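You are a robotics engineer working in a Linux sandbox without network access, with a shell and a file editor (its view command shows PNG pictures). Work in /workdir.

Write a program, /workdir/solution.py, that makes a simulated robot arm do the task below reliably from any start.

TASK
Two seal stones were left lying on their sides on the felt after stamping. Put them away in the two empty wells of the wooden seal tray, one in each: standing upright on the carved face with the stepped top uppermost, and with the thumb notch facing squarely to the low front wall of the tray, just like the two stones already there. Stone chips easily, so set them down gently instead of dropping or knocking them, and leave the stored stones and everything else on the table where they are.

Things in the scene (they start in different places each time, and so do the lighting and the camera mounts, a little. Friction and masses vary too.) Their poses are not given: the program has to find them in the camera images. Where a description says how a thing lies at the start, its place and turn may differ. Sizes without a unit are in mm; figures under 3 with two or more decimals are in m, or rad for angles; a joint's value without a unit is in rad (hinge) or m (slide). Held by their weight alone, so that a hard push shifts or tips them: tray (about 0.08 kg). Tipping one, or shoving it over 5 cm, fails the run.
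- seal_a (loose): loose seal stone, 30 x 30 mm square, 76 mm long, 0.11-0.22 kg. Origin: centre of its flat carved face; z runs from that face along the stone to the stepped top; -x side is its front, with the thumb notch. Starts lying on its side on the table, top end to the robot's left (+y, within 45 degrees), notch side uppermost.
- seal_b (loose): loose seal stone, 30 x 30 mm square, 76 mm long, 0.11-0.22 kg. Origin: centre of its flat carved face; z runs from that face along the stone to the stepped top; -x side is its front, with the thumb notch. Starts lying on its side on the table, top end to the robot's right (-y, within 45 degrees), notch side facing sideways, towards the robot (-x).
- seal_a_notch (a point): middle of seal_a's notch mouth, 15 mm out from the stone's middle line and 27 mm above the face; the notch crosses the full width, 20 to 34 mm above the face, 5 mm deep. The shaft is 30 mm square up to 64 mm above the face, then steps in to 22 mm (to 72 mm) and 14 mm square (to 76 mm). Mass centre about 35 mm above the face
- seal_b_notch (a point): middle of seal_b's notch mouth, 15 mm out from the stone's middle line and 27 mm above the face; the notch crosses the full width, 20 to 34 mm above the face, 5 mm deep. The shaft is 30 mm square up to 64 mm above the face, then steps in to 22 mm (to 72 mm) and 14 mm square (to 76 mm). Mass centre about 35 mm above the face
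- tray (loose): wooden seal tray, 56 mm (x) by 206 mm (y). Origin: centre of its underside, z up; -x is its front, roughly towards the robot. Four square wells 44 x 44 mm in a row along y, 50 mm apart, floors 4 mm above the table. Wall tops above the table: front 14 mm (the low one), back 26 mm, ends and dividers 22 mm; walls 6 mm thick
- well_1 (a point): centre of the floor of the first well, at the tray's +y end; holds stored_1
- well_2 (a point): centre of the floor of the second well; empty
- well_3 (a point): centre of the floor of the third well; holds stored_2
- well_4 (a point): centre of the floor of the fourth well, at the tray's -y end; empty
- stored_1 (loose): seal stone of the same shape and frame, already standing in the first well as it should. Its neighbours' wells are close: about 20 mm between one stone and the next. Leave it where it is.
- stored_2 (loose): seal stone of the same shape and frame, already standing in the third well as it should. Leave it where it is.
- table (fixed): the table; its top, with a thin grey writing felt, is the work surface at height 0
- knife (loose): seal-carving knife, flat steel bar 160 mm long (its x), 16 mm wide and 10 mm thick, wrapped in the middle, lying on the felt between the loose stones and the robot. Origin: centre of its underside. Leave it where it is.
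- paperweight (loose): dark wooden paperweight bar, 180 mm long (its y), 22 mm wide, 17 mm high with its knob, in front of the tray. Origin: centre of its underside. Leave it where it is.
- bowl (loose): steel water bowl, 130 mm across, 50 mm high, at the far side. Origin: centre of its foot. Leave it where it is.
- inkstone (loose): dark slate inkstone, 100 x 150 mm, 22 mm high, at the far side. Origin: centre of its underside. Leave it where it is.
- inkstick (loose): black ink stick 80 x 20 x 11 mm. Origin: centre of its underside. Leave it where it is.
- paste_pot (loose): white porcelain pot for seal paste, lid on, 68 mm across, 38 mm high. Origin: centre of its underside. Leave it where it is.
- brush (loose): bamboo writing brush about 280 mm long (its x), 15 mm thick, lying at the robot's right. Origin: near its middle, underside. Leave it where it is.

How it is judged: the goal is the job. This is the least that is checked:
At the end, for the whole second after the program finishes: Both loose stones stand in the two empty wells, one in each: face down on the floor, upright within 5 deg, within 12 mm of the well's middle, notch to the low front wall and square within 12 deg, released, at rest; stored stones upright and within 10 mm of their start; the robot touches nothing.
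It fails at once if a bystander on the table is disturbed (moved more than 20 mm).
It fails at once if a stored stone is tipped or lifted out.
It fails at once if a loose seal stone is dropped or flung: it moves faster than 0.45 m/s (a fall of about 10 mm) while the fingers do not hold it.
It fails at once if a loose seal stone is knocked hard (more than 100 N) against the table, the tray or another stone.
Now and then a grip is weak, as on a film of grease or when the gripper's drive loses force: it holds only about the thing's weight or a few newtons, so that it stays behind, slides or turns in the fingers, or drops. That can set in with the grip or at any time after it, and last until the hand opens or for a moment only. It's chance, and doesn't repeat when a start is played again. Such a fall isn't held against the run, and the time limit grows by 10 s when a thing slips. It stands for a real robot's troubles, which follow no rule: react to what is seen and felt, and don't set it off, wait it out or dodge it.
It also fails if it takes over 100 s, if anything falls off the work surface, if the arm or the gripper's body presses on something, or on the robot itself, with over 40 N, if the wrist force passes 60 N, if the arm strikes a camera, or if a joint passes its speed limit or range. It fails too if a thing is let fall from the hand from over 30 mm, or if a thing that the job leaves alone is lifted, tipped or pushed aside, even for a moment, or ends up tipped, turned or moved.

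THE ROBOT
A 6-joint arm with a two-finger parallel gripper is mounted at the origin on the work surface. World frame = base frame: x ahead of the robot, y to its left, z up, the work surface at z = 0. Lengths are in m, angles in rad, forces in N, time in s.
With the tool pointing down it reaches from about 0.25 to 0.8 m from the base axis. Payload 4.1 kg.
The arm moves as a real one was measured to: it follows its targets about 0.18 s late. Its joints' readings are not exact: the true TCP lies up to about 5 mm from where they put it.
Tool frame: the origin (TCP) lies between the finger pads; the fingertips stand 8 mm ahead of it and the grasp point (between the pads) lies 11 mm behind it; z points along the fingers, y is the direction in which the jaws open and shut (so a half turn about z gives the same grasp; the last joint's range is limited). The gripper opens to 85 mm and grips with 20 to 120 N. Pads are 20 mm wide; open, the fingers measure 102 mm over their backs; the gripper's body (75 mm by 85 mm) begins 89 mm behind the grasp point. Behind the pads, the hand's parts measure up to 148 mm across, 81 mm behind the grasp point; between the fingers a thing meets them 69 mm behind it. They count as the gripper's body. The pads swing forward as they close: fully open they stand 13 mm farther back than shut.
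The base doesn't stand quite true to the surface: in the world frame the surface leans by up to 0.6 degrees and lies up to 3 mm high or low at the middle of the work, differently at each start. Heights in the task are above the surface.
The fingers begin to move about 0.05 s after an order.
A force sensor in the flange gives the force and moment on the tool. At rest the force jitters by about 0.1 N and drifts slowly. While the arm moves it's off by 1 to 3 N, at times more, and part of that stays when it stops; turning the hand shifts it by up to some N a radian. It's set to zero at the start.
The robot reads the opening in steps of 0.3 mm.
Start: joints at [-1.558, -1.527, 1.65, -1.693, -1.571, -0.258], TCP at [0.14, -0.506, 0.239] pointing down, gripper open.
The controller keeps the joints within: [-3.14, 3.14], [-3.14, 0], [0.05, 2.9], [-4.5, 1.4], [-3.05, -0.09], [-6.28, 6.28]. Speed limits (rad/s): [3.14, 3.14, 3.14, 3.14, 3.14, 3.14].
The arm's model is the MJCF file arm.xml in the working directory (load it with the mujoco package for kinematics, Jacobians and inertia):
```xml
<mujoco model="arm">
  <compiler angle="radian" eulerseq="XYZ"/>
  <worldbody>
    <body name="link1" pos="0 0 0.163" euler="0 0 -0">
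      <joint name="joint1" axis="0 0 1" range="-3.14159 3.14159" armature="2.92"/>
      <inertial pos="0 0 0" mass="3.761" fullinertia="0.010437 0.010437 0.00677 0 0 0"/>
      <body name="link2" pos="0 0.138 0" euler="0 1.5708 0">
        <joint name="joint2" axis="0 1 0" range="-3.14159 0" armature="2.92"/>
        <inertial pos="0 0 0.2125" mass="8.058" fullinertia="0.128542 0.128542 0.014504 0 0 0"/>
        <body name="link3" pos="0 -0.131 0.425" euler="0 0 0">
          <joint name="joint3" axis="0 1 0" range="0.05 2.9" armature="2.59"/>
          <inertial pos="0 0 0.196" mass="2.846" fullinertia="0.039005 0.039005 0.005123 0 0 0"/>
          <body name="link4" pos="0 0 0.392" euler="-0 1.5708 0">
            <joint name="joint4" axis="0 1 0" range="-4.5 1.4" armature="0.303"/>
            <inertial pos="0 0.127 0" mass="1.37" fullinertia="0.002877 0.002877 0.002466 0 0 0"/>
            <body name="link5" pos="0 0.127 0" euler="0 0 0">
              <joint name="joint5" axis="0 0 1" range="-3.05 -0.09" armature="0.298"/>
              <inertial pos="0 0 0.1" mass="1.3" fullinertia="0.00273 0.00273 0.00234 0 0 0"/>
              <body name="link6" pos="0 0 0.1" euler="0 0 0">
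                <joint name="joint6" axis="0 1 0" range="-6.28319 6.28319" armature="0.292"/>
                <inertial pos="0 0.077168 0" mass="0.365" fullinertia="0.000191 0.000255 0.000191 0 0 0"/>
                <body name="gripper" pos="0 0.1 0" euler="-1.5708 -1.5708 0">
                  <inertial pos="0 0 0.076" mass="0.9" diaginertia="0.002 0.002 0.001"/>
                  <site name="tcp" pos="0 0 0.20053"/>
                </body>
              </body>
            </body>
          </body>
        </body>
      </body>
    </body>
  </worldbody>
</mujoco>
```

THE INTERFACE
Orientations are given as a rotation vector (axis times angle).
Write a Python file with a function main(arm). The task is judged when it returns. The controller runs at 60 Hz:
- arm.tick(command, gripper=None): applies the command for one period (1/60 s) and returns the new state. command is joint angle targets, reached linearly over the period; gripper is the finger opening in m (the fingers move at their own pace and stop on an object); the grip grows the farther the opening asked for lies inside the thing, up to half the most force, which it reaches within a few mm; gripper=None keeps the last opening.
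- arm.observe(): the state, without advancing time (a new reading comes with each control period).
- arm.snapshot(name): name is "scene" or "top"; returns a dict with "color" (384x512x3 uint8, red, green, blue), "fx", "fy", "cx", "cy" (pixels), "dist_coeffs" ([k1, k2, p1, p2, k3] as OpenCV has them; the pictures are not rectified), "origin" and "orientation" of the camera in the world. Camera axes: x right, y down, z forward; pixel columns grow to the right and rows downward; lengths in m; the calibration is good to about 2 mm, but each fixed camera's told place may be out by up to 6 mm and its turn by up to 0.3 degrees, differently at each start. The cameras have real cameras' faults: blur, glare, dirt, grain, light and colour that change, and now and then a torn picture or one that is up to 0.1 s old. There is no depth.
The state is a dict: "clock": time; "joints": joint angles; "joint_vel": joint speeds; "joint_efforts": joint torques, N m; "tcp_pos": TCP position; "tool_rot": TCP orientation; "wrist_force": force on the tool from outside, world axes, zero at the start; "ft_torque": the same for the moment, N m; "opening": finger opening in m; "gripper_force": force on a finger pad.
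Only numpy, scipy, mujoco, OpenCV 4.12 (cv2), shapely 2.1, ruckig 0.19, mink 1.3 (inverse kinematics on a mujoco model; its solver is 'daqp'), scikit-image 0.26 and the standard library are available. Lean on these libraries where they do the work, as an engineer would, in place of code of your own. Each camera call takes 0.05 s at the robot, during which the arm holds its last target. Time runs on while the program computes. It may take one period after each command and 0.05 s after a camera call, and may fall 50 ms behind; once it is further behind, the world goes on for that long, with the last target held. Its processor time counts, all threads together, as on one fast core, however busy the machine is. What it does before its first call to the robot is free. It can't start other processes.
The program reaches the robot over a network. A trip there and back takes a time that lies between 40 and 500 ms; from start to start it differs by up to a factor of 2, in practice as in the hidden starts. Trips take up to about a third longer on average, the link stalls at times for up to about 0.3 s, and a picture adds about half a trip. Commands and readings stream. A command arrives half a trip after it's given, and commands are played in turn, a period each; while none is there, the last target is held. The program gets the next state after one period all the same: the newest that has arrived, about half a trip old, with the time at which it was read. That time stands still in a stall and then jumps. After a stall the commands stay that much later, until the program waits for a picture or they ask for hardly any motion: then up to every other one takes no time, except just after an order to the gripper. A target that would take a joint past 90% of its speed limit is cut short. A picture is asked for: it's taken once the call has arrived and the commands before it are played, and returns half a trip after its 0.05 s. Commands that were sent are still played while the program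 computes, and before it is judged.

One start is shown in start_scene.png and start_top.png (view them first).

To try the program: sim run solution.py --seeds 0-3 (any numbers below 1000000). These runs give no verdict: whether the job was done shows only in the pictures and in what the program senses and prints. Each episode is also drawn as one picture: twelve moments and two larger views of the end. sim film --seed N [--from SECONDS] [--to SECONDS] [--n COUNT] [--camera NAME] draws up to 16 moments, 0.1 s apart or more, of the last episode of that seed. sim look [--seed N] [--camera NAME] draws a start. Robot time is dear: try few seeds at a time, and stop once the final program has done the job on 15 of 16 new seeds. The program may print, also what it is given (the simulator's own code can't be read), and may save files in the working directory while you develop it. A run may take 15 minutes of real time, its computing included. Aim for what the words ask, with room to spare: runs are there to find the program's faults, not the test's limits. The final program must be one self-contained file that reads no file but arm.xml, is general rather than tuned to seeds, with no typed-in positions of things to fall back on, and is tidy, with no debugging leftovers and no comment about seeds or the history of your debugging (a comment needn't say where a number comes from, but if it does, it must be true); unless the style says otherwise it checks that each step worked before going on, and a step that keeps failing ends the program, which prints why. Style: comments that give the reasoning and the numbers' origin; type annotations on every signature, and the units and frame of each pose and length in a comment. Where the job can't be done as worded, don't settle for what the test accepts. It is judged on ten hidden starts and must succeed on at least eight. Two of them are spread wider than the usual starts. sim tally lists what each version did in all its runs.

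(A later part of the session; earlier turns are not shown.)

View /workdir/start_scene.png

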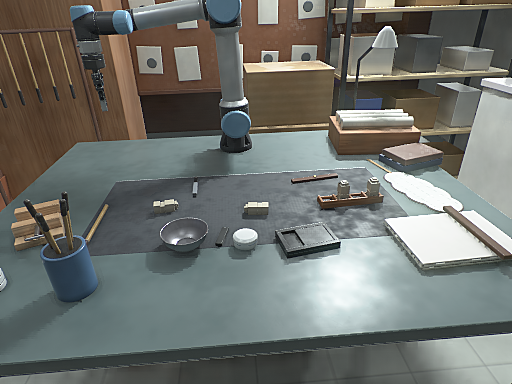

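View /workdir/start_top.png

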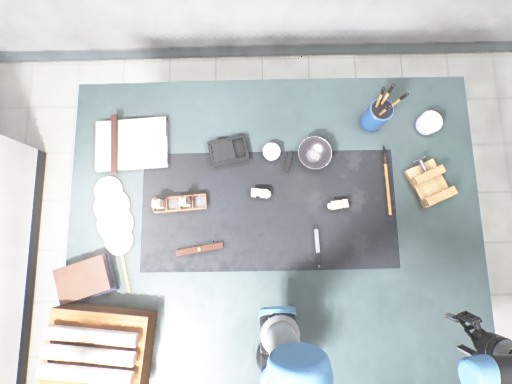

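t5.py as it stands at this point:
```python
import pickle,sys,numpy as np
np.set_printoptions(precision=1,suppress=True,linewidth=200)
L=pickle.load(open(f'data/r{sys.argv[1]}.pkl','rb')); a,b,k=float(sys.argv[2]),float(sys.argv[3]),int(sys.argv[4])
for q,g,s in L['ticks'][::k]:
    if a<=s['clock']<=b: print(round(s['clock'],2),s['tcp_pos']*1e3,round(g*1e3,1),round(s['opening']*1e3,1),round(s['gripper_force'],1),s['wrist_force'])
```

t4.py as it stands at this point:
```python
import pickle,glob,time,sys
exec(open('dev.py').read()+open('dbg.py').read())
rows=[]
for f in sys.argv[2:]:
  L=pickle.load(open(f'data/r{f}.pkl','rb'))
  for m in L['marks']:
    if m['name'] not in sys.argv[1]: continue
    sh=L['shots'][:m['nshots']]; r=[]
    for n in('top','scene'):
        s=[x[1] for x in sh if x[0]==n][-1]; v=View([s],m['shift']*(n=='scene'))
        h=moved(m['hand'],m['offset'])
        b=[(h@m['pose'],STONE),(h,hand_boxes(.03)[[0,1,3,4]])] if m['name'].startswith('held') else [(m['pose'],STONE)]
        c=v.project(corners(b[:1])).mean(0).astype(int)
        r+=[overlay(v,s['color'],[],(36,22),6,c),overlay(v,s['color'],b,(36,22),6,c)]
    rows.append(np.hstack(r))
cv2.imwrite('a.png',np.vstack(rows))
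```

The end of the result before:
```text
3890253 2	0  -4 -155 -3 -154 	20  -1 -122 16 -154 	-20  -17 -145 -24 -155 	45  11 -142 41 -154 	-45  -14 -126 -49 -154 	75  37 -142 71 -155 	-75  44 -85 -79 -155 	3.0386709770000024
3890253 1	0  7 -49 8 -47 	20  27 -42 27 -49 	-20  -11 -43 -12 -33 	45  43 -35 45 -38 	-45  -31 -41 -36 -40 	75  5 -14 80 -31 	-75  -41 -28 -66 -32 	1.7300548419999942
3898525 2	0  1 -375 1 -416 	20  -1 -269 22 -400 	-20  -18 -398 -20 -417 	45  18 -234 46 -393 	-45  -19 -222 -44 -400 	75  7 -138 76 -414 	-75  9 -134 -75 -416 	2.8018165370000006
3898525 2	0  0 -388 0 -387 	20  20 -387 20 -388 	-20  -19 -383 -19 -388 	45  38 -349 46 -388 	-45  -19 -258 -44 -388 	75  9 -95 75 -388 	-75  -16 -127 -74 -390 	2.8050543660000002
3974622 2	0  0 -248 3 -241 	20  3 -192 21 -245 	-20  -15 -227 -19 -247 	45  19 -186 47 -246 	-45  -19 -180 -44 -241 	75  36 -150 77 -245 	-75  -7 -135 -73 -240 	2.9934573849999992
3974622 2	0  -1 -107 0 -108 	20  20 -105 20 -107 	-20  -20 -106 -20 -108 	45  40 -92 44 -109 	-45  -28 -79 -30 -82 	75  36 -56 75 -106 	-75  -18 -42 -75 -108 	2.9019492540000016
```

```bash
cd /workdir; for s in 9 11 13-14; do sim run dev.py --seeds $s; done 2>&1 | cut -c1-190
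```

```text
seed 9: ran (59.12 s, 3.52 s of it while the program computed)
  peaks (forces smoothed over 0.04 s; joint_speed as a share of its limit): {'wrist_N': 19.73, 'joint_speed': 0.76}
  printed:
    tray [0.5723 0.2613] 6.838219338592433 [-0.2337 -1.1822 -2.1618] [0.1807 0.217  0.1419] [0.5897 0.5755] [0.01 0.   0.  ] [-0.0027  0.0005  0.    ]
    stone [0.5447 0.049  0.015 ] 99.2568423242269 [0.8207 0.8194] -640.0582414833806
    stone [ 0.4096 -0.3004  0.015 ] -120.26723342373 [0.8452 0.7474] -519.2399891499324
    plan 0.0 0.07 [0.4218 0.045  0.0775] [ 0.099  -0.6076 -0.788 ] [-0.0938  0.7824 -0.6157]
    grip 5.4 0.026311 59.025557971035596
    inhand False 0 -400 -4 -361 [1.6648 7.466  6.1323 2.8503 3.3548] [0.5718 0.5386]
    sunk 11.4083 0.017560300037667634
    tray [-0.0723  0.1755 -0.0054] [0.5862 0.5679]
    find [(True, -299, array([0.69, 0.7 ])), (False, -167, array([0.05, 0.61])), (False, -168, array([0.05, 0.64])), (True, -298, array([0.69, 0.7 ]))]
    staged 17.475 [0.0066 0.0071 0.    ] 0.5217008372572772 [array([-0.9929, -0.1191, -0.    ]), array([ 0.1191, -0.9929,  0.    ])]
    grip 21.5167 0.027262 59.001951813697815
    sunk 28.1833 0.02630330898930021 False
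    tray [ 0.7557 -0.2786 -0.0763] [0.5807 0.571 ]
    well [ 0.4128 -2.7588  2.9942] -253.18197594375994 -260.54515991450035 [-1.6766  0.2213 -3.7932]
    plan 30.75 0.07 [0.4183 0.0544 0.0784] [ 0.3564  0.6107 -0.7071] [ 0.0842 -0.7021 -0.7071]
    grip 35.1 0.026628 59.16826374425
    inhand False 0 -300 13 -241 [ 9.3699  2.9777 -1.0251  7.547  -2.574 ] [0.2972 0.3764]
    sunk 43.3667 0.019933337988923758
    tray [ 0.4895 -0.38   -0.0765] [0.5778 0.568 ]
    find [(True, -313, array([0.72, 0.74])), (False, -179, array([0.03, 0.68])), (False, -179, array([0.03, 0.7 ])), (True, -314, array([0.74, 0.75]))]
    staged 45.25 [0.0002 0.0011 0.    ] 0.9361427304398989 [array([-0.9929, -0.1191, -0.    ])]
    grip 48.775 0.027262 58.90984174911864
    sunk 54.9917 0.026191989594428575 False
    tray [ 0.3604 -0.2835 -0.1636] [0.6393 0.5868]
    well [-1.1793 -1.3005  1.9366] -276.53288972498535 -216.53367189082752 [-1.533   0.2591 -3.1749]
    both stones stand in their wells
    weak [] [] 0
    log 3983440
seed 9 drawn, picture: /workdir/pics/film_10_9.png
1 run
seed 11: ran (51.26 s, 2.73 s of it while the program computed)
  peaks (forces smoothed over 0.04 s; joint_speed as a share of its limit): {'wrist_N': 21.32, 'joint_speed': 0.76}
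  printed:
    tray [0.3653 0.391 ] -16.3207527365421 [ 0.2837  1.0421 -1.3208] [0.2173 0.2684 0.1918] [0.6422 0.2869] [-0.0125  0.005   0.    ] [-0.0014  0.0023  0.    ]
    stone [0.456  0.0677 0.015 ] -108.06833275764103 [0.9086 0.7949] -412.4102351048669
    stone [ 0.4813 -0.3927  0.015 ] 67.24151201558479 [0.927  0.7814] -479.2960279688921
    plan 0.0 0.07 [0.4441 0.2339 0.0784] [ 0.2193  0.6722 -0.7071] [-0.1987 -0.6786 -0.7071]
    grip 4.9 0.026311 58.732433676277935
    inhand False 4 -42 37 -44 [ 0.7958 -1.0815 -5.8243  0.0878 10.5638] [0.3443 0.235 ]
    sunk 12.2167 0.026032018678365618
    tray [ 0.4975 -0.8117  0.1437] [0.6337 0.2827]
    find [(True, -119, array([0.79, 0.44])), (False, -34, array([0.26, 0.15])), (False, -31, array([0.25, 0.16])), (True, -121, array([0.8 , 0.44]))]
    staged 18.75 [-0.0098  0.002   0.    ] 1.035295694483453 [array([-0.9597,  0.281 , -0.    ]), array([-0.281 , -0.9597,  0.    ])]
    grip 22.625 0.026945 59.239473938941956
    sunk 29.2417 0.025662326738601797 False
    tray [ 0.2876 -0.3654  0.1393] [0.6416 0.2803]
    well [ 1.03   -2.6229 -3.1934] -41.11465643933187 -70.93682102971059 [ 6.0857 -0.9751 -3.9991]
    plan 31.1083 0.07 [0.3359 0.0061 0.0784] [-0.2735 -0.6521 -0.7071] [ 0.1987  0.6786 -0.7071]
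    grip 35.3 0.026628 58.951078796330876
    inhand False 0 -280 12 -233 [-7.1091  0.7795  1.8272 -2.2162 -3.8054] [0.6819 0.4593]
    sunk 42.85 0.022379066253762576
    tray [-0.1012 -1.069  -0.2043] [0.5917 0.2882]
    find [(True, -200, array([0.85, 0.54])), (False, -30, array([0.19, 0.06])), (False, -30, array([0.19, 0.07])), (True, -201, array([0.87, 0.56]))]
    staged 45.25 [0.0032 0.0032 0.    ] 0.28397363242241375 [array([-0.9597,  0.281 , -0.    ])]
    grip 49.15 0.026945 59.062843322753906
    stopped: the hand's path is out of the arm's reach
    weak [] [] 0
    log 3819408
seed 11 drawn, picture: /workdir/pics/film_11_11.png
1 run
seed 13: ran (74.41 s, 4.83 s of it while the program computed)
  peaks (forces smoothed over 0.04 s; joint_speed as a share of its limit): {'wrist_N': 18.38, 'joint_speed': 0.76}
  printed:
    tray [0.4621 0.3996] -8.928833917479832 [-0.4054 -0.3995  0.0712] [0.1989 0.243  0.1819] [0.5491 0.4025] [0.005 0.005 0.   ] [-0.0005 -0.0012  0.    ]
    stone [ 0.5168 -0.1184  0.015 ] 55.14229112592718 [0.8867 0.688 ] -505.25959210660506
    stone [ 0.4938 -0.1746  0.015 ] -115.25527507698288 [0.9015 0.8066] -495.2671089454947
    plan 0.0 0.07 [0.5177 0.2057 0.0784] [-0.4041 -0.5802 -0.7071] [ 0.1097  0.6985 -0.7071]
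    grip 5.525 0.026628 59.13365554413758
    inhand False 0 -212 -24 -183 [0.996  6.666  1.0481 2.2714 2.5631] [0.5846 0.4325]
    sunk 11.775 0.013960116208866606
    tray [-0.065   0.368   0.0866] [0.5347 0.4047]
    find [(True, -246, array([0.7 , 0.48])), (False, -157, array([0.15, 0.53])), (False, -156, array([0.15, 0.56])), (True, -246, array([0.7 , 0.48]))]
    staged 18.1917 [0.003  0.0074 0.    ] 4.279055281512905 [array([-0.9879,  0.1552, -0.    ]), array([-0.1552, -0.9879,  0.    ])]
    grip 22.2833 0.027262 59.13101503945654
    sunk 29.2917 0.02385988823962335 False
    tray [ 0.1048 -0.0328 -0.1392] [0.557  0.4111]
    well [-0.1858 -1.7754  0.588 ] -173.55581102377312 -161.57963122759045 [ 3.3537  0.8434 -2.7764]
    plan 31.2167 0.07 [0.5023 0.2143 0.0784] [ 0.3017  0.6395 -0.7071] [-0.1097 -0.6985 -0.7071]
    grip 35.7583 0.026628 59.30041565679005
    setback at 37 s: the stone slipped out of the fingers
    tray [ 0.0902 -0.2548 -0.0692] [0.5492 0.4124]
    find [(False, -408, array([0.83, 0.66])), (False, -444, array([0.89, 0.73])), (True, -137, array([0.5 , 0.03])), (False, -21, array([ 0.12, -0.25])), (False, -22, array([ 0.13, -0.19])),
    plan 38.425 0.07 [0.5023 0.2143 0.0784] [ 0.2822  0.6483 -0.7071] [-0.1097 -0.6985 -0.7071]
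    grip 43.0167 0.026628 59.31474193739518
    setback at 44 s: the stone slipped out of the fingers
    tray [ 0.0432 -0.172  -0.0739] [0.5493 0.4099]
    find [(False, -402, array([0.84, 0.65])), (False, -443, array([0.89, 0.74])), (True, -134, array([0.5 , 0.02])), (False, -18, array([ 0.12, -0.19])), (False, -21, array([ 0.16, -0.18])),
    plan 45.7333 0.07 [0.5023 0.2143 0.0784] [ 0.2472  0.6625 -0.7071] [-0.1097 -0.6985 -0.7071]
    grip 50.1417 0.026628 59.01595592382364
    inhand False 1 -191 1 -180 [-3.3865  4.3337  1.0869 -1.9267  6.6855] [0.3081 0.4449]
    sunk 57.8917 0.020660796234537336
    tray [-0.0344 -0.0357 -0.2181] [0.5541 0.4074]
    find [(True, -236, array([0.74, 0.51])), (False, -136, array([0.1 , 0.48])), (False, -136, array([0.1 , 0.52])), (True, -238, array([0.76, 0.51]))]
    staged 59.8667 [-0.0002 -0.0019  0.    ] 0.44800079757521455 [array([-0.9879,  0.1552, -0.    ])]
    grip 63.9583 0.027262 58.79446111153811
    sunk 69.8083 0.024128813230741036 False
    tray [0.1575 0.4432 0.4842] [0.5902 0.4338]
    well [-0.11    0.0063  3.3022] -165.9937815094657 -140.32048080213693 [ 2.9826  0.8248 -5.2442]
    both stones stand in their wells
    weak [36.1] [43.8] 47
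    log 4211639
seed 14: ran (70.06 s, 4.03 s of it while the program computed)
  peaks (forces smoothed over 0.04 s; joint_speed as a share of its limit): {'wrist_N': 14.36, 'joint_speed': 0.75}
  printed:
    tray [0.6214 0.2396] 10.013703426646606 [-1.1168 -0.4109  1.0137] [0.1426 0.1761 0.1277] [0.6593 0.42  ] [0.    0.005 0.   ] [-0.0025 -0.0006  0.    ]
    stone [ 0.502  -0.2768  0.015 ] 77.31821240963379 [0.9022 0.5093] -572.0176474634422
    stone [ 0.5698 -0.0729  0.015 ] -143.7434612029735 [0.9083 0.4806] -583.3604034480096
    plan 0.0 0.07 [0.4975 0.1943 0.0784] [ 0.5702  0.4182 -0.7071] [ 0.123  -0.6963 -0.7071]
    grip 5.225 0.026628 59.293815092823934
    inhand False -1 -222 1 -224 [-0.5701 -6.2654 -3.2358  4.3879  1.2676] [0.3076 0.2006]
    sunk 12.7833 0.02531726258006506
    tray [0.0115 0.0806 0.1051] [0.6329 0.3158]
    find [(True, -263, array([0.68, 0.32])), (False, -169, array([0.11, 0.35])), (False, -167, array([0.11, 0.36])), (True, -262, array([0.69, 0.33]))]
    staged 19.4167 [-0.0065  0.0096  0.    ] 7.097976457201345 [array([-0.9848, -0.1739, -0.    ]), array([ 0.1739, -0.9848,  0.    ])]
    grip 23.0167 0.027262 59.23939083935693
    sunk 28.575 0.024252105451087413 False
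    tray [0.8254 0.1267 0.0008] [0.6375 0.2976]
    well [ 1.5884 -0.1723  0.4219] -207.28671170945094 -213.1034416381699 [ 2.0396  1.2818 -5.121 ]
    plan 30.425 0.07 [0.5225 0.0857 0.0784] [-0.1552 -0.6899 -0.7071] [-0.123   0.6963 -0.7071]
    grip 34.325 0.026628 59.28327664732933
    inhand False 2 -360 -13 -322 [-0.3046  2.6636  2.7313 -4.0149  1.3436] [0.6497 0.32  ]
    sunk 41.5917 0.022170186077926507
    tray [ 0.5505  0.1843 -0.0693] [0.6494 0.3839]
    find [(True, -264, array([0.86, 0.32])), (False, -150, array([0.11, 0.33])), (False, -151, array([0.12, 0.33])), (True, -262, array([0.84, 0.31]))]
    staged 43.9167 [ 0.0023 -0.0019  0.    ] 0.8088302004300121 [array([-0.9848, -0.1739, -0.    ])]
    grip 47.6 0.027262 59.324924336979166
    sunk 52.6667 0.028824775216939366
    tray [0.3994 0.0859 0.0306] [0.6625 0.2883]
    find [(True, -289, array([0.42, 0.31])), (False, -170, array([0.04, 0.34])), (False, -174, array([0.05, 0.35])), (True, -291, array([0.43, 0.33]))]
    staged 54.4333 [ 0.0012 -0.0004  0.    ] 2.0891491962492714 [array([-0.1739,  0.9848,  0.    ])]
    setback at 54 s: the grip weakened on the way to the well
    grip 58.4083 0.027262 59.140091769222636
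    sunk 64.4083 0.02422362196707728 False
    tray [1.0049 0.557  0.2344] [0.6754 0.3746]
    well [ 0.3239 -0.292   3.0912] -266.02912487673615 -231.91464471846047 [ 2.0464  1.6216 -5.1191]
    both stones stand in their wells
    weak [48.0] [48.4] 24
    log 4052915
seed 13 drawn, picture: /workdir/pics/film_13_13.png
seed 14 drawn, picture: /workdir/pics/film_13_14.png
2 run
```

```bash
cd /workdir; python t5.py 4211639 35.5 37 5; echo; python t5.py 4211639 42.8 44.2 5; echo; python t5.py 4052915 47.3 53 8; python t4.py held1,placed 3819408 3983440; sim tally
```

View /workdir/a.png

View /workdir/pics/film_11_11.png

```text
35.52 [ 473.  -219.6   21.7] 25.0 33.6 0.0 [ 0.5 -0.6 -0.2]
35.59 [ 473.1 -219.6   21.8] 25.0 29.2 15.5 [-1.8 -1.2  7.5]
35.68 [ 473.2 -219.7   22.1] 25.0 26.6 59.0 [-1.5 -1.3  7.3]
35.77 [ 473.2 -219.7   22.1] 25.0 26.6 59.3 [-1.  -1.3  6.8]
35.86 [ 473.1 -219.7   21.9] 25.0 28.5 25.9 [ 0.2 -0.9  2.1]
35.94 [ 473.1 -219.7   21.9] 25.0 28.5 25.9 [ 0.2 -1.1  2.1]
36.01 [ 473.1 -219.7   21.9] 25.0 28.5 25.8 [ 0.6 -1.2  0.1]
36.11 [ 472.9 -219.5   22.8] 25.0 28.5 25.2 [ 0.7 -0.8 -2.2]
36.17 [ 472.9 -219.5   25. ] 25.0 28.5 23.9 [ 0.4  0.1 -2.7]
36.27 [ 472.9 -219.5   31.1] 25.0 28.5 19.2 [-0.6 -0.5 -1.8]
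36.36 [ 473.  -219.6   37.7] 25.0 27.3 26.6 [ 0.4 -0.6 -2.8]
36.44 [ 473.1 -219.7   43.6] 25.0 25.0 0.0 [ 0.9 -1.1  0.2]
36.52 [ 473.1 -219.7   47.2] 26.3 25.0 0.0 [ 0.9 -0.9 -0.7]
36.61 [ 473.1 -219.7   49.4] 33.1 25.0 0.0 [ 0.2 -0.9 -0.3]
36.69 [ 473.  -219.6   50.2] 39.8 26.6 0.0 [ 0.2 -0.8 -0.5]
36.77 [ 473.  -219.6   50.5] 46.6 32.3 0.0 [-0.1 -1.2 -0.4]
36.86 [ 473.  -219.6   50.6] 53.3 39.9 0.0 [ 0.1 -0.9 -0.7]
36.94 [ 473.  -219.6   50.7] 56.0 46.6 0.0 [ 0.1 -0.7 -0.7]

42.87 [ 468.6 -227.6   21.8] 25.0 28.5 24.6 [-0.7 -1.6  9.3]
42.95 [ 468.7 -227.8   22.1] 25.0 26.6 59.0 [-1.  -1.4  7.6]
43.03 [ 468.7 -227.7   22.1] 25.0 26.6 59.4 [-0.9 -1.3  6.6]
43.12 [ 468.6 -227.7   21.9] 25.0 29.2 15.5 [ 0.6 -0.7  1.4]
43.2 [ 468.6 -227.7   21.8] 25.0 29.2 15.6 [ 0.6 -1.   1.2]
43.27 [ 468.6 -227.7   21.8] 25.0 29.2 15.5 [ 0.8 -1.   0.2]
43.37 [ 468.5 -227.6   22.6] 25.0 29.2 15.0 [-0.1 -0.8 -2.2]
43.43 [ 468.5 -227.5   24.6] 25.0 29.2 14.1 [ 0.5 -1.  -2.2]
43.52 [ 468.5 -227.5   29.9] 25.0 28.8 16.7 [ 0.9 -1.2 -1.7]
43.62 [ 468.5 -227.6   37. ] 25.0 28.2 16.6 [ 1.1 -0.3 -1.2]
43.69 [ 468.6 -227.6   42.5] 25.0 25.4 0.0 [-3.4  1.2 -1.8]
43.77 [ 468.7 -227.7   46.9] 25.0 25.0 0.0 [ 0.7 -1.3 -0.5]
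43.86 [ 468.6 -227.7   49.1] 31.7 25.0 0.0 [ 0.8 -1.4 -0.6]
43.95 [ 468.6 -227.6   50.2] 38.5 25.0 0.0 [ 0.3 -1.2 -0.3]
44.03 [ 468.6 -227.6   50.5] 45.2 31.1 0.0 [ 0.3 -1.2 -0.9]
44.12 [ 468.6 -227.6   50.6] 52.0 37.4 0.0 [ 0.1 -1.3 -0.7]
44.2 [ 468.6 -227.6   50.7] 56.0 44.1 0.0 [ 0.1 -1.1 -0.7]

47.4 [526.9  88.2  42. ] 25.0 32.3 0.0 [-0.4  0.1  0.2]
47.54 [527.3  88.1  42.5] 25.0 27.3 59.3 [-0.4  0.7  6. ]
47.67 [527.3  88.1  42.4] 25.0 27.3 59.5 [-0.2  0.6  5.3]
47.81 [527.1  88.2  42.3] 25.0 28.5 29.4 [0.2 0.6 2.4]
47.92 [526.7  88.2  42.8] 25.0 28.5 28.3 [-0.2  0.3 -2.5]
48.08 [526.6  88.2  49.4] 25.0 28.5 28.1 [ 0.1  0.8 -3.2]
48.21 [526.8  88.2  59.8] 25.0 28.5 28.1 [ 0.6  0.3 -1.8]
48.34 [526.9  88.2  67.4] 25.0 28.5 28.1 [ 0.7  1.2 -2.2]
48.47 [526.8  88.2  70. ] 26.9 28.5 28.1 [ 0.3  0.4 -2.6]
48.61 [526.8  88.2  70.7] 29.4 27.9 44.5 [ 0.3  0.6 -2.9]
48.74 [526.8  88.2  70.8] 29.4 29.5 12.9 [ 0.4  0.6 -2.7]
48.87 [526.7  88.2  70.8] 29.4 29.5 12.8 [ 0.5  1.  -2.6]
49.0 [526.8  88.2  70.7] 29.4 29.5 12.8 [ 0.4  0.4 -2.4]
49.13 [526.8  88.2  69.7] 29.4 29.5 12.8 [ 0.8  0.8 -2.4]
49.27 [526.8  88.2  68. ] 29.4 29.5 12.8 [ 0.4  1.2 -2.5]
49.4 [526.7  88.2  66.4] 29.4 29.5 12.8 [ 0.2  1.3 -2.8]
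49.53 [526.8  88.2  64.7] 29.4 29.5 12.8 [ 0.4  0.9 -2.4]
49.67 [526.7  88.2  63. ] 29.4 29.5 12.8 [ 0.1  0.5 -2.1]
49.8 [526.7  88.2  61.4] 29.4 29.5 12.8 [ 0.1  0.7 -2.7]
49.92 [526.7  88.2  60.3] 29.4 29.5 12.8 [-0.1  0.3 -2.3]
50.07 [526.7  88.2  59.3] 29.4 29.5 12.8 [ 0.3  0.8 -1.9]
50.21 [526.7  88.2  58.3] 29.4 29.5 12.8 [ 0.1  0.5 -2.3]
50.34 [526.7  88.2  57.4] 29.4 29.5 12.8 [ 0.1  0.5 -2.4]
50.46 [526.7  88.2  56.5] 29.4 29.5 12.8 [-0.   0.5 -1.9]
50.6 [526.7  88.2  55.6] 29.4 29.5 12.8 [-0.3  0.6 -2.3]
50.73 [526.7  88.2  54.7] 29.4 29.5 12.8 [-0.6  0.6 -2.6]
50.87 [526.7  88.2  53.7] 29.4 29.5 12.8 [-0.2  0.6 -2.4]
51.0 [526.7  88.2  52.8] 29.4 29.5 12.8 [-0.5  0.8 -2.6]
51.13 [526.7  88.2  51.8] 29.4 29.5 12.8 [-0.   0.8 -2.5]
51.27 [526.7  88.2  50.8] 29.4 29.5 12.8 [-0.2  0.7 -2.3]
51.41 [526.7  88.2  49.9] 29.4 29.5 12.8 [ 0.1  0.4 -2.3]
51.52 [526.7  88.2  49.1] 29.4 29.5 12.8 [ 0.   0.4 -2.3]
51.66 [526.7  88.2  48.2] 29.4 29.5 12.8 [-0.2  0.8 -2.6]
51.8 [526.7  88.2  47.2] 29.4 29.5 12.8 [ 0.3  0.7 -2.4]
51.94 [526.7  88.2  46.2] 29.4 29.5 12.8 [-0.1  0.6 -2.9]
52.08 [526.7  88.2  45.2] 29.4 29.5 12.8 [ 0.3  0.8 -2.2]
52.2 [526.7  88.2  44.4] 29.4 29.5 12.8 [-0.2  1.  -2.1]
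52.34 [526.7  88.2  43.4] 29.4 29.5 12.8 [-0.2  0.9 -1.5]
52.46 [526.7  88.2  42.6] 29.4 29.5 12.8 [-0.   0.6 -1.6]
52.6 [527.2  88.2  42.1] 29.4 29.5 13.9 [-2.5  1.  10.3]
52.73 [527.4  88.1  42.1] 34.7 29.5 13.7 [-1.3  1.   8.1]
52.87 [527.   88.2  41.9] 45.3 33.9 0.0 [-0.4  0.3  0.1]
53.0 [526.9  88.2  41.9] 56.0 43.4 0.0 [-0.3  0.4 -0. ]
version 1, grab.py: 4 runs, on seeds 0-3; peak wrist force 0 N, highest fall 0 mm, largest shift of a thing to be left alone 0 mm
version 2, dyn.py: 1 runs, on seeds 1; peak wrist force 44 N, highest fall 0 mm, largest shift of a thing to be left alone 0 mm
version 3, dev.py: 1 runs, on seeds 0; peak wrist force 22 N, highest fall 0 mm, largest shift of a thing to be left alone 0 mm
version 4, dev.py: 3 runs, on seeds 0-2; peak wrist force 24 N, highest fall 0 mm, largest shift of a thing to be left alone 0 mm
version 5, dev.py: 4 runs, on seeds 9,11,13-14; peak wrist force 21 N, highest fall 0 mm, largest shift of a thing to be left alone 0 mm
The program as it stands hasn't run.
```

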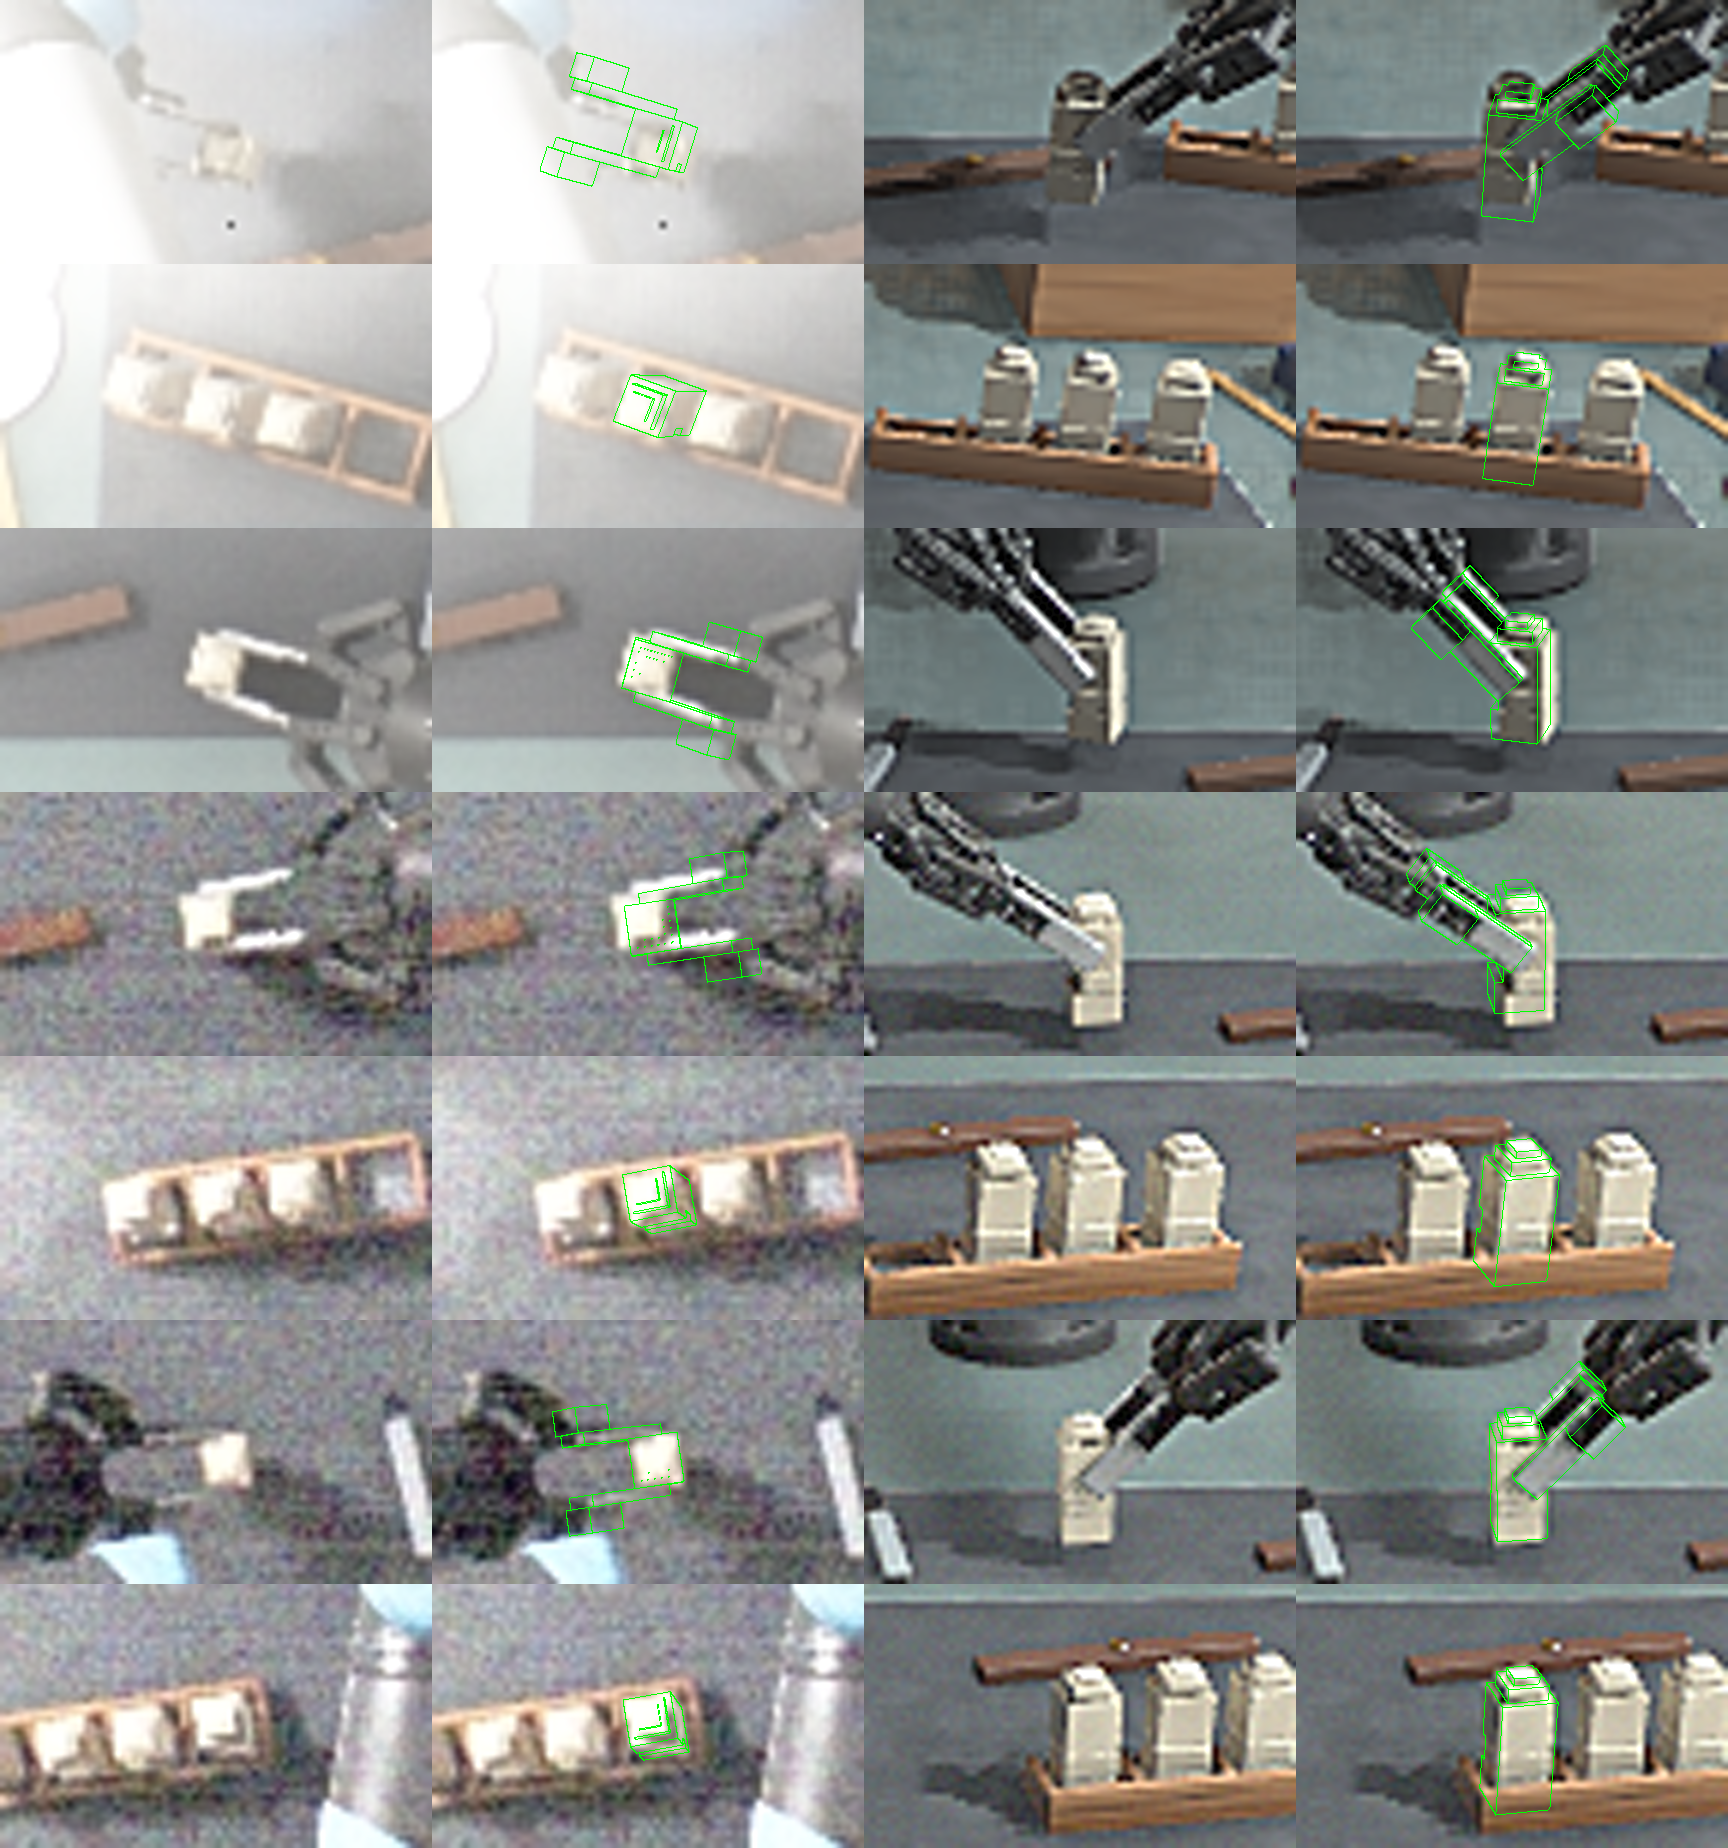

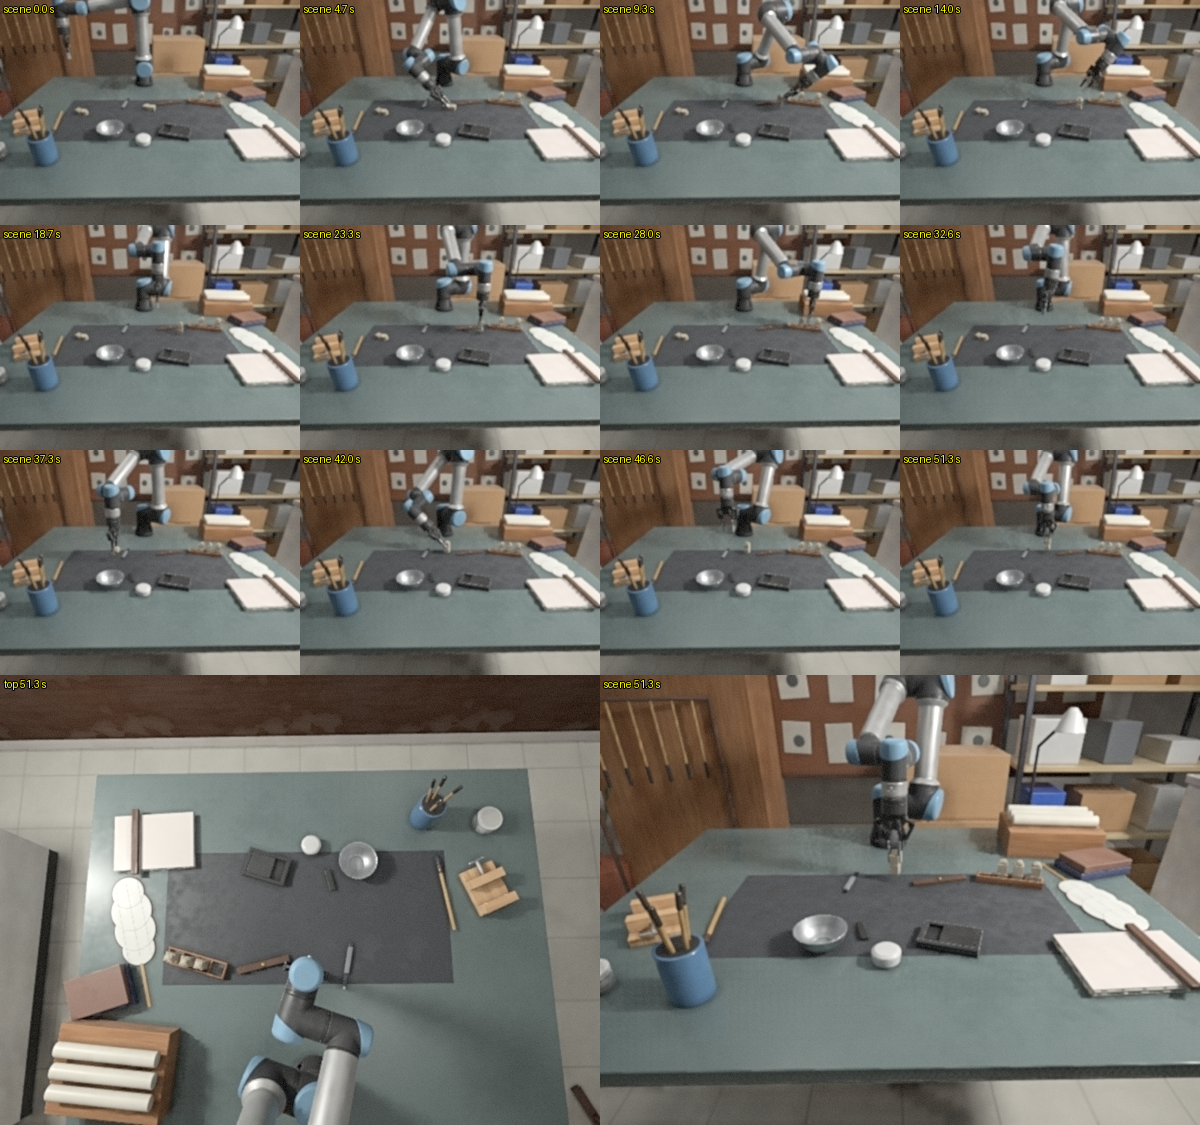

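```bash
cd /workdir; cat > t7.py <<'E'
import pickle,glob,time,sys
exec(open('dev.py').read()+open('dbg.py').read())
np.set_printoptions(precision=1)
for f in sorted(glob.glob('data/r*.pkl')):
    L=pickle.load(open(f,'rb')); T=L['ticks']
    g=np.array([t[1] for t in T]); F=np.array([t[2]['wrist_force'][2] for t in T])
    lab,n=ndimage.label(np.abs(g-LIGHT)<1e-9); out=[]
    for i in range(1,n+1):
        k=np.flatnonzero(lab==i)
        if len(k)<40: continue
        d=F[k[0]:k[-1]+25]-F[k[14:20]].mean(); c=np.argmax(d>3.5)
        out.append((round(float(d[14:max(c-12,15)].max()),1),round(float(d.max()),1)))
    m=[m for m in L['marks'] if m['name']=='placed']
    r=[]
    for mm,ns,full in ((m[0],5,[1,3]),(m[0],m[0]['nshots'],[1,2,3])):
        sh=L['shots'][:ns]; sh=[x for x in sh if x[2]==sh[-1][2]]
        views=[View([x[1] for x in sh if x[0]==n],mm['shift']*(n=='scene')) for n in('top','scene')]
        r.append([round(fit_stone(views,mm['tray']@WELLS[n],2*MM,loaded_tray(mm['tray'],set(full)-{n}))[1].misfit) for n in (2,3,4)])
    print(f,out,r)
L=pickle.load(open('data/r3898525.pkl','rb'))
vs=[View([L['shots'][i][1]],np.zeros(3)) for i in (0,3)]
cv2.imwrite('a.png',np.hstack([cv2.resize(L['shots'][0][1]['color'][50:230,330:490,::-1],None,fx=4,fy=4),cv2.resize(L['shots'][3][1]['color'][150:330,0:160,::-1],None,fx=4,fy=4)]))
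def ray(v,p):
    u=cv2.undistortPoints(np.array([[p]],float),v.matrix,v.distortion)[0,0]; return v.pose[:3,3],v.pose[:3,:3]@np.r_[u,1]
print(vs[0].project([[.85,-.45,0],[.85,-.45,.11],[.85,-.45,.2]]),vs[1].project([[.85,-.45,0],[.85,-.45,.11],[.85,-.45,.2]]))
E
OMP_NUM_THREADS=1 python t7.py
```

View /workdir/a.png

```text
data/r3819408.pkl [(1.1, 15.4), (1.0, 16.4), (0.4, 25.7)] [[-1, -76, -32], [-41, -74, -38]]
data/r3890253.pkl [(0.7, 10.6), (0.8, 21.1), (1.4, 20.9), (1.4, 27.3)] [[3, -155, 0], [-99, -129, 0]]
data/r3898525.pkl [(0.9, 17.2), (0.9, 25.1), (0.2, 23.5), (1.2, 25.0)] [[12, -292, 11], [-256, -296, 22]]
data/r3974622.pkl [(0.8, 23.9), (1.4, 14.2), (0.2, 22.0), (0.9, 17.5)] [[19, -134, 9], [-88, -109, 8]]
data/r3983440.pkl [(1.0, 24.6), (0.8, 14.1), (0.6, 14.1), (1.0, 14.7)] [[-26, -252, -8], [-253, -266, -8]]
data/r4052915.pkl [(0.4, 13.1), (1.2, 12.3), (0.6, 18.2), (1.2, 17.9), (1.1, 12.9)] [[3, -249, -3], [-207, -216, 3]]
data/r4211639.pkl [(0.5, 21.0), (1.1, 17.6), (1.0, 18.3), (1.1, 19.8)] [[-11, -177, -18], [-174, -164, -11]]
[[376.4 125.6]
 [386.9 115. ]
 [397.1 104.7]] [[ 56.7 263.2]
 [ 44.1 224.6]
 [ 32.5 189. ]]
```

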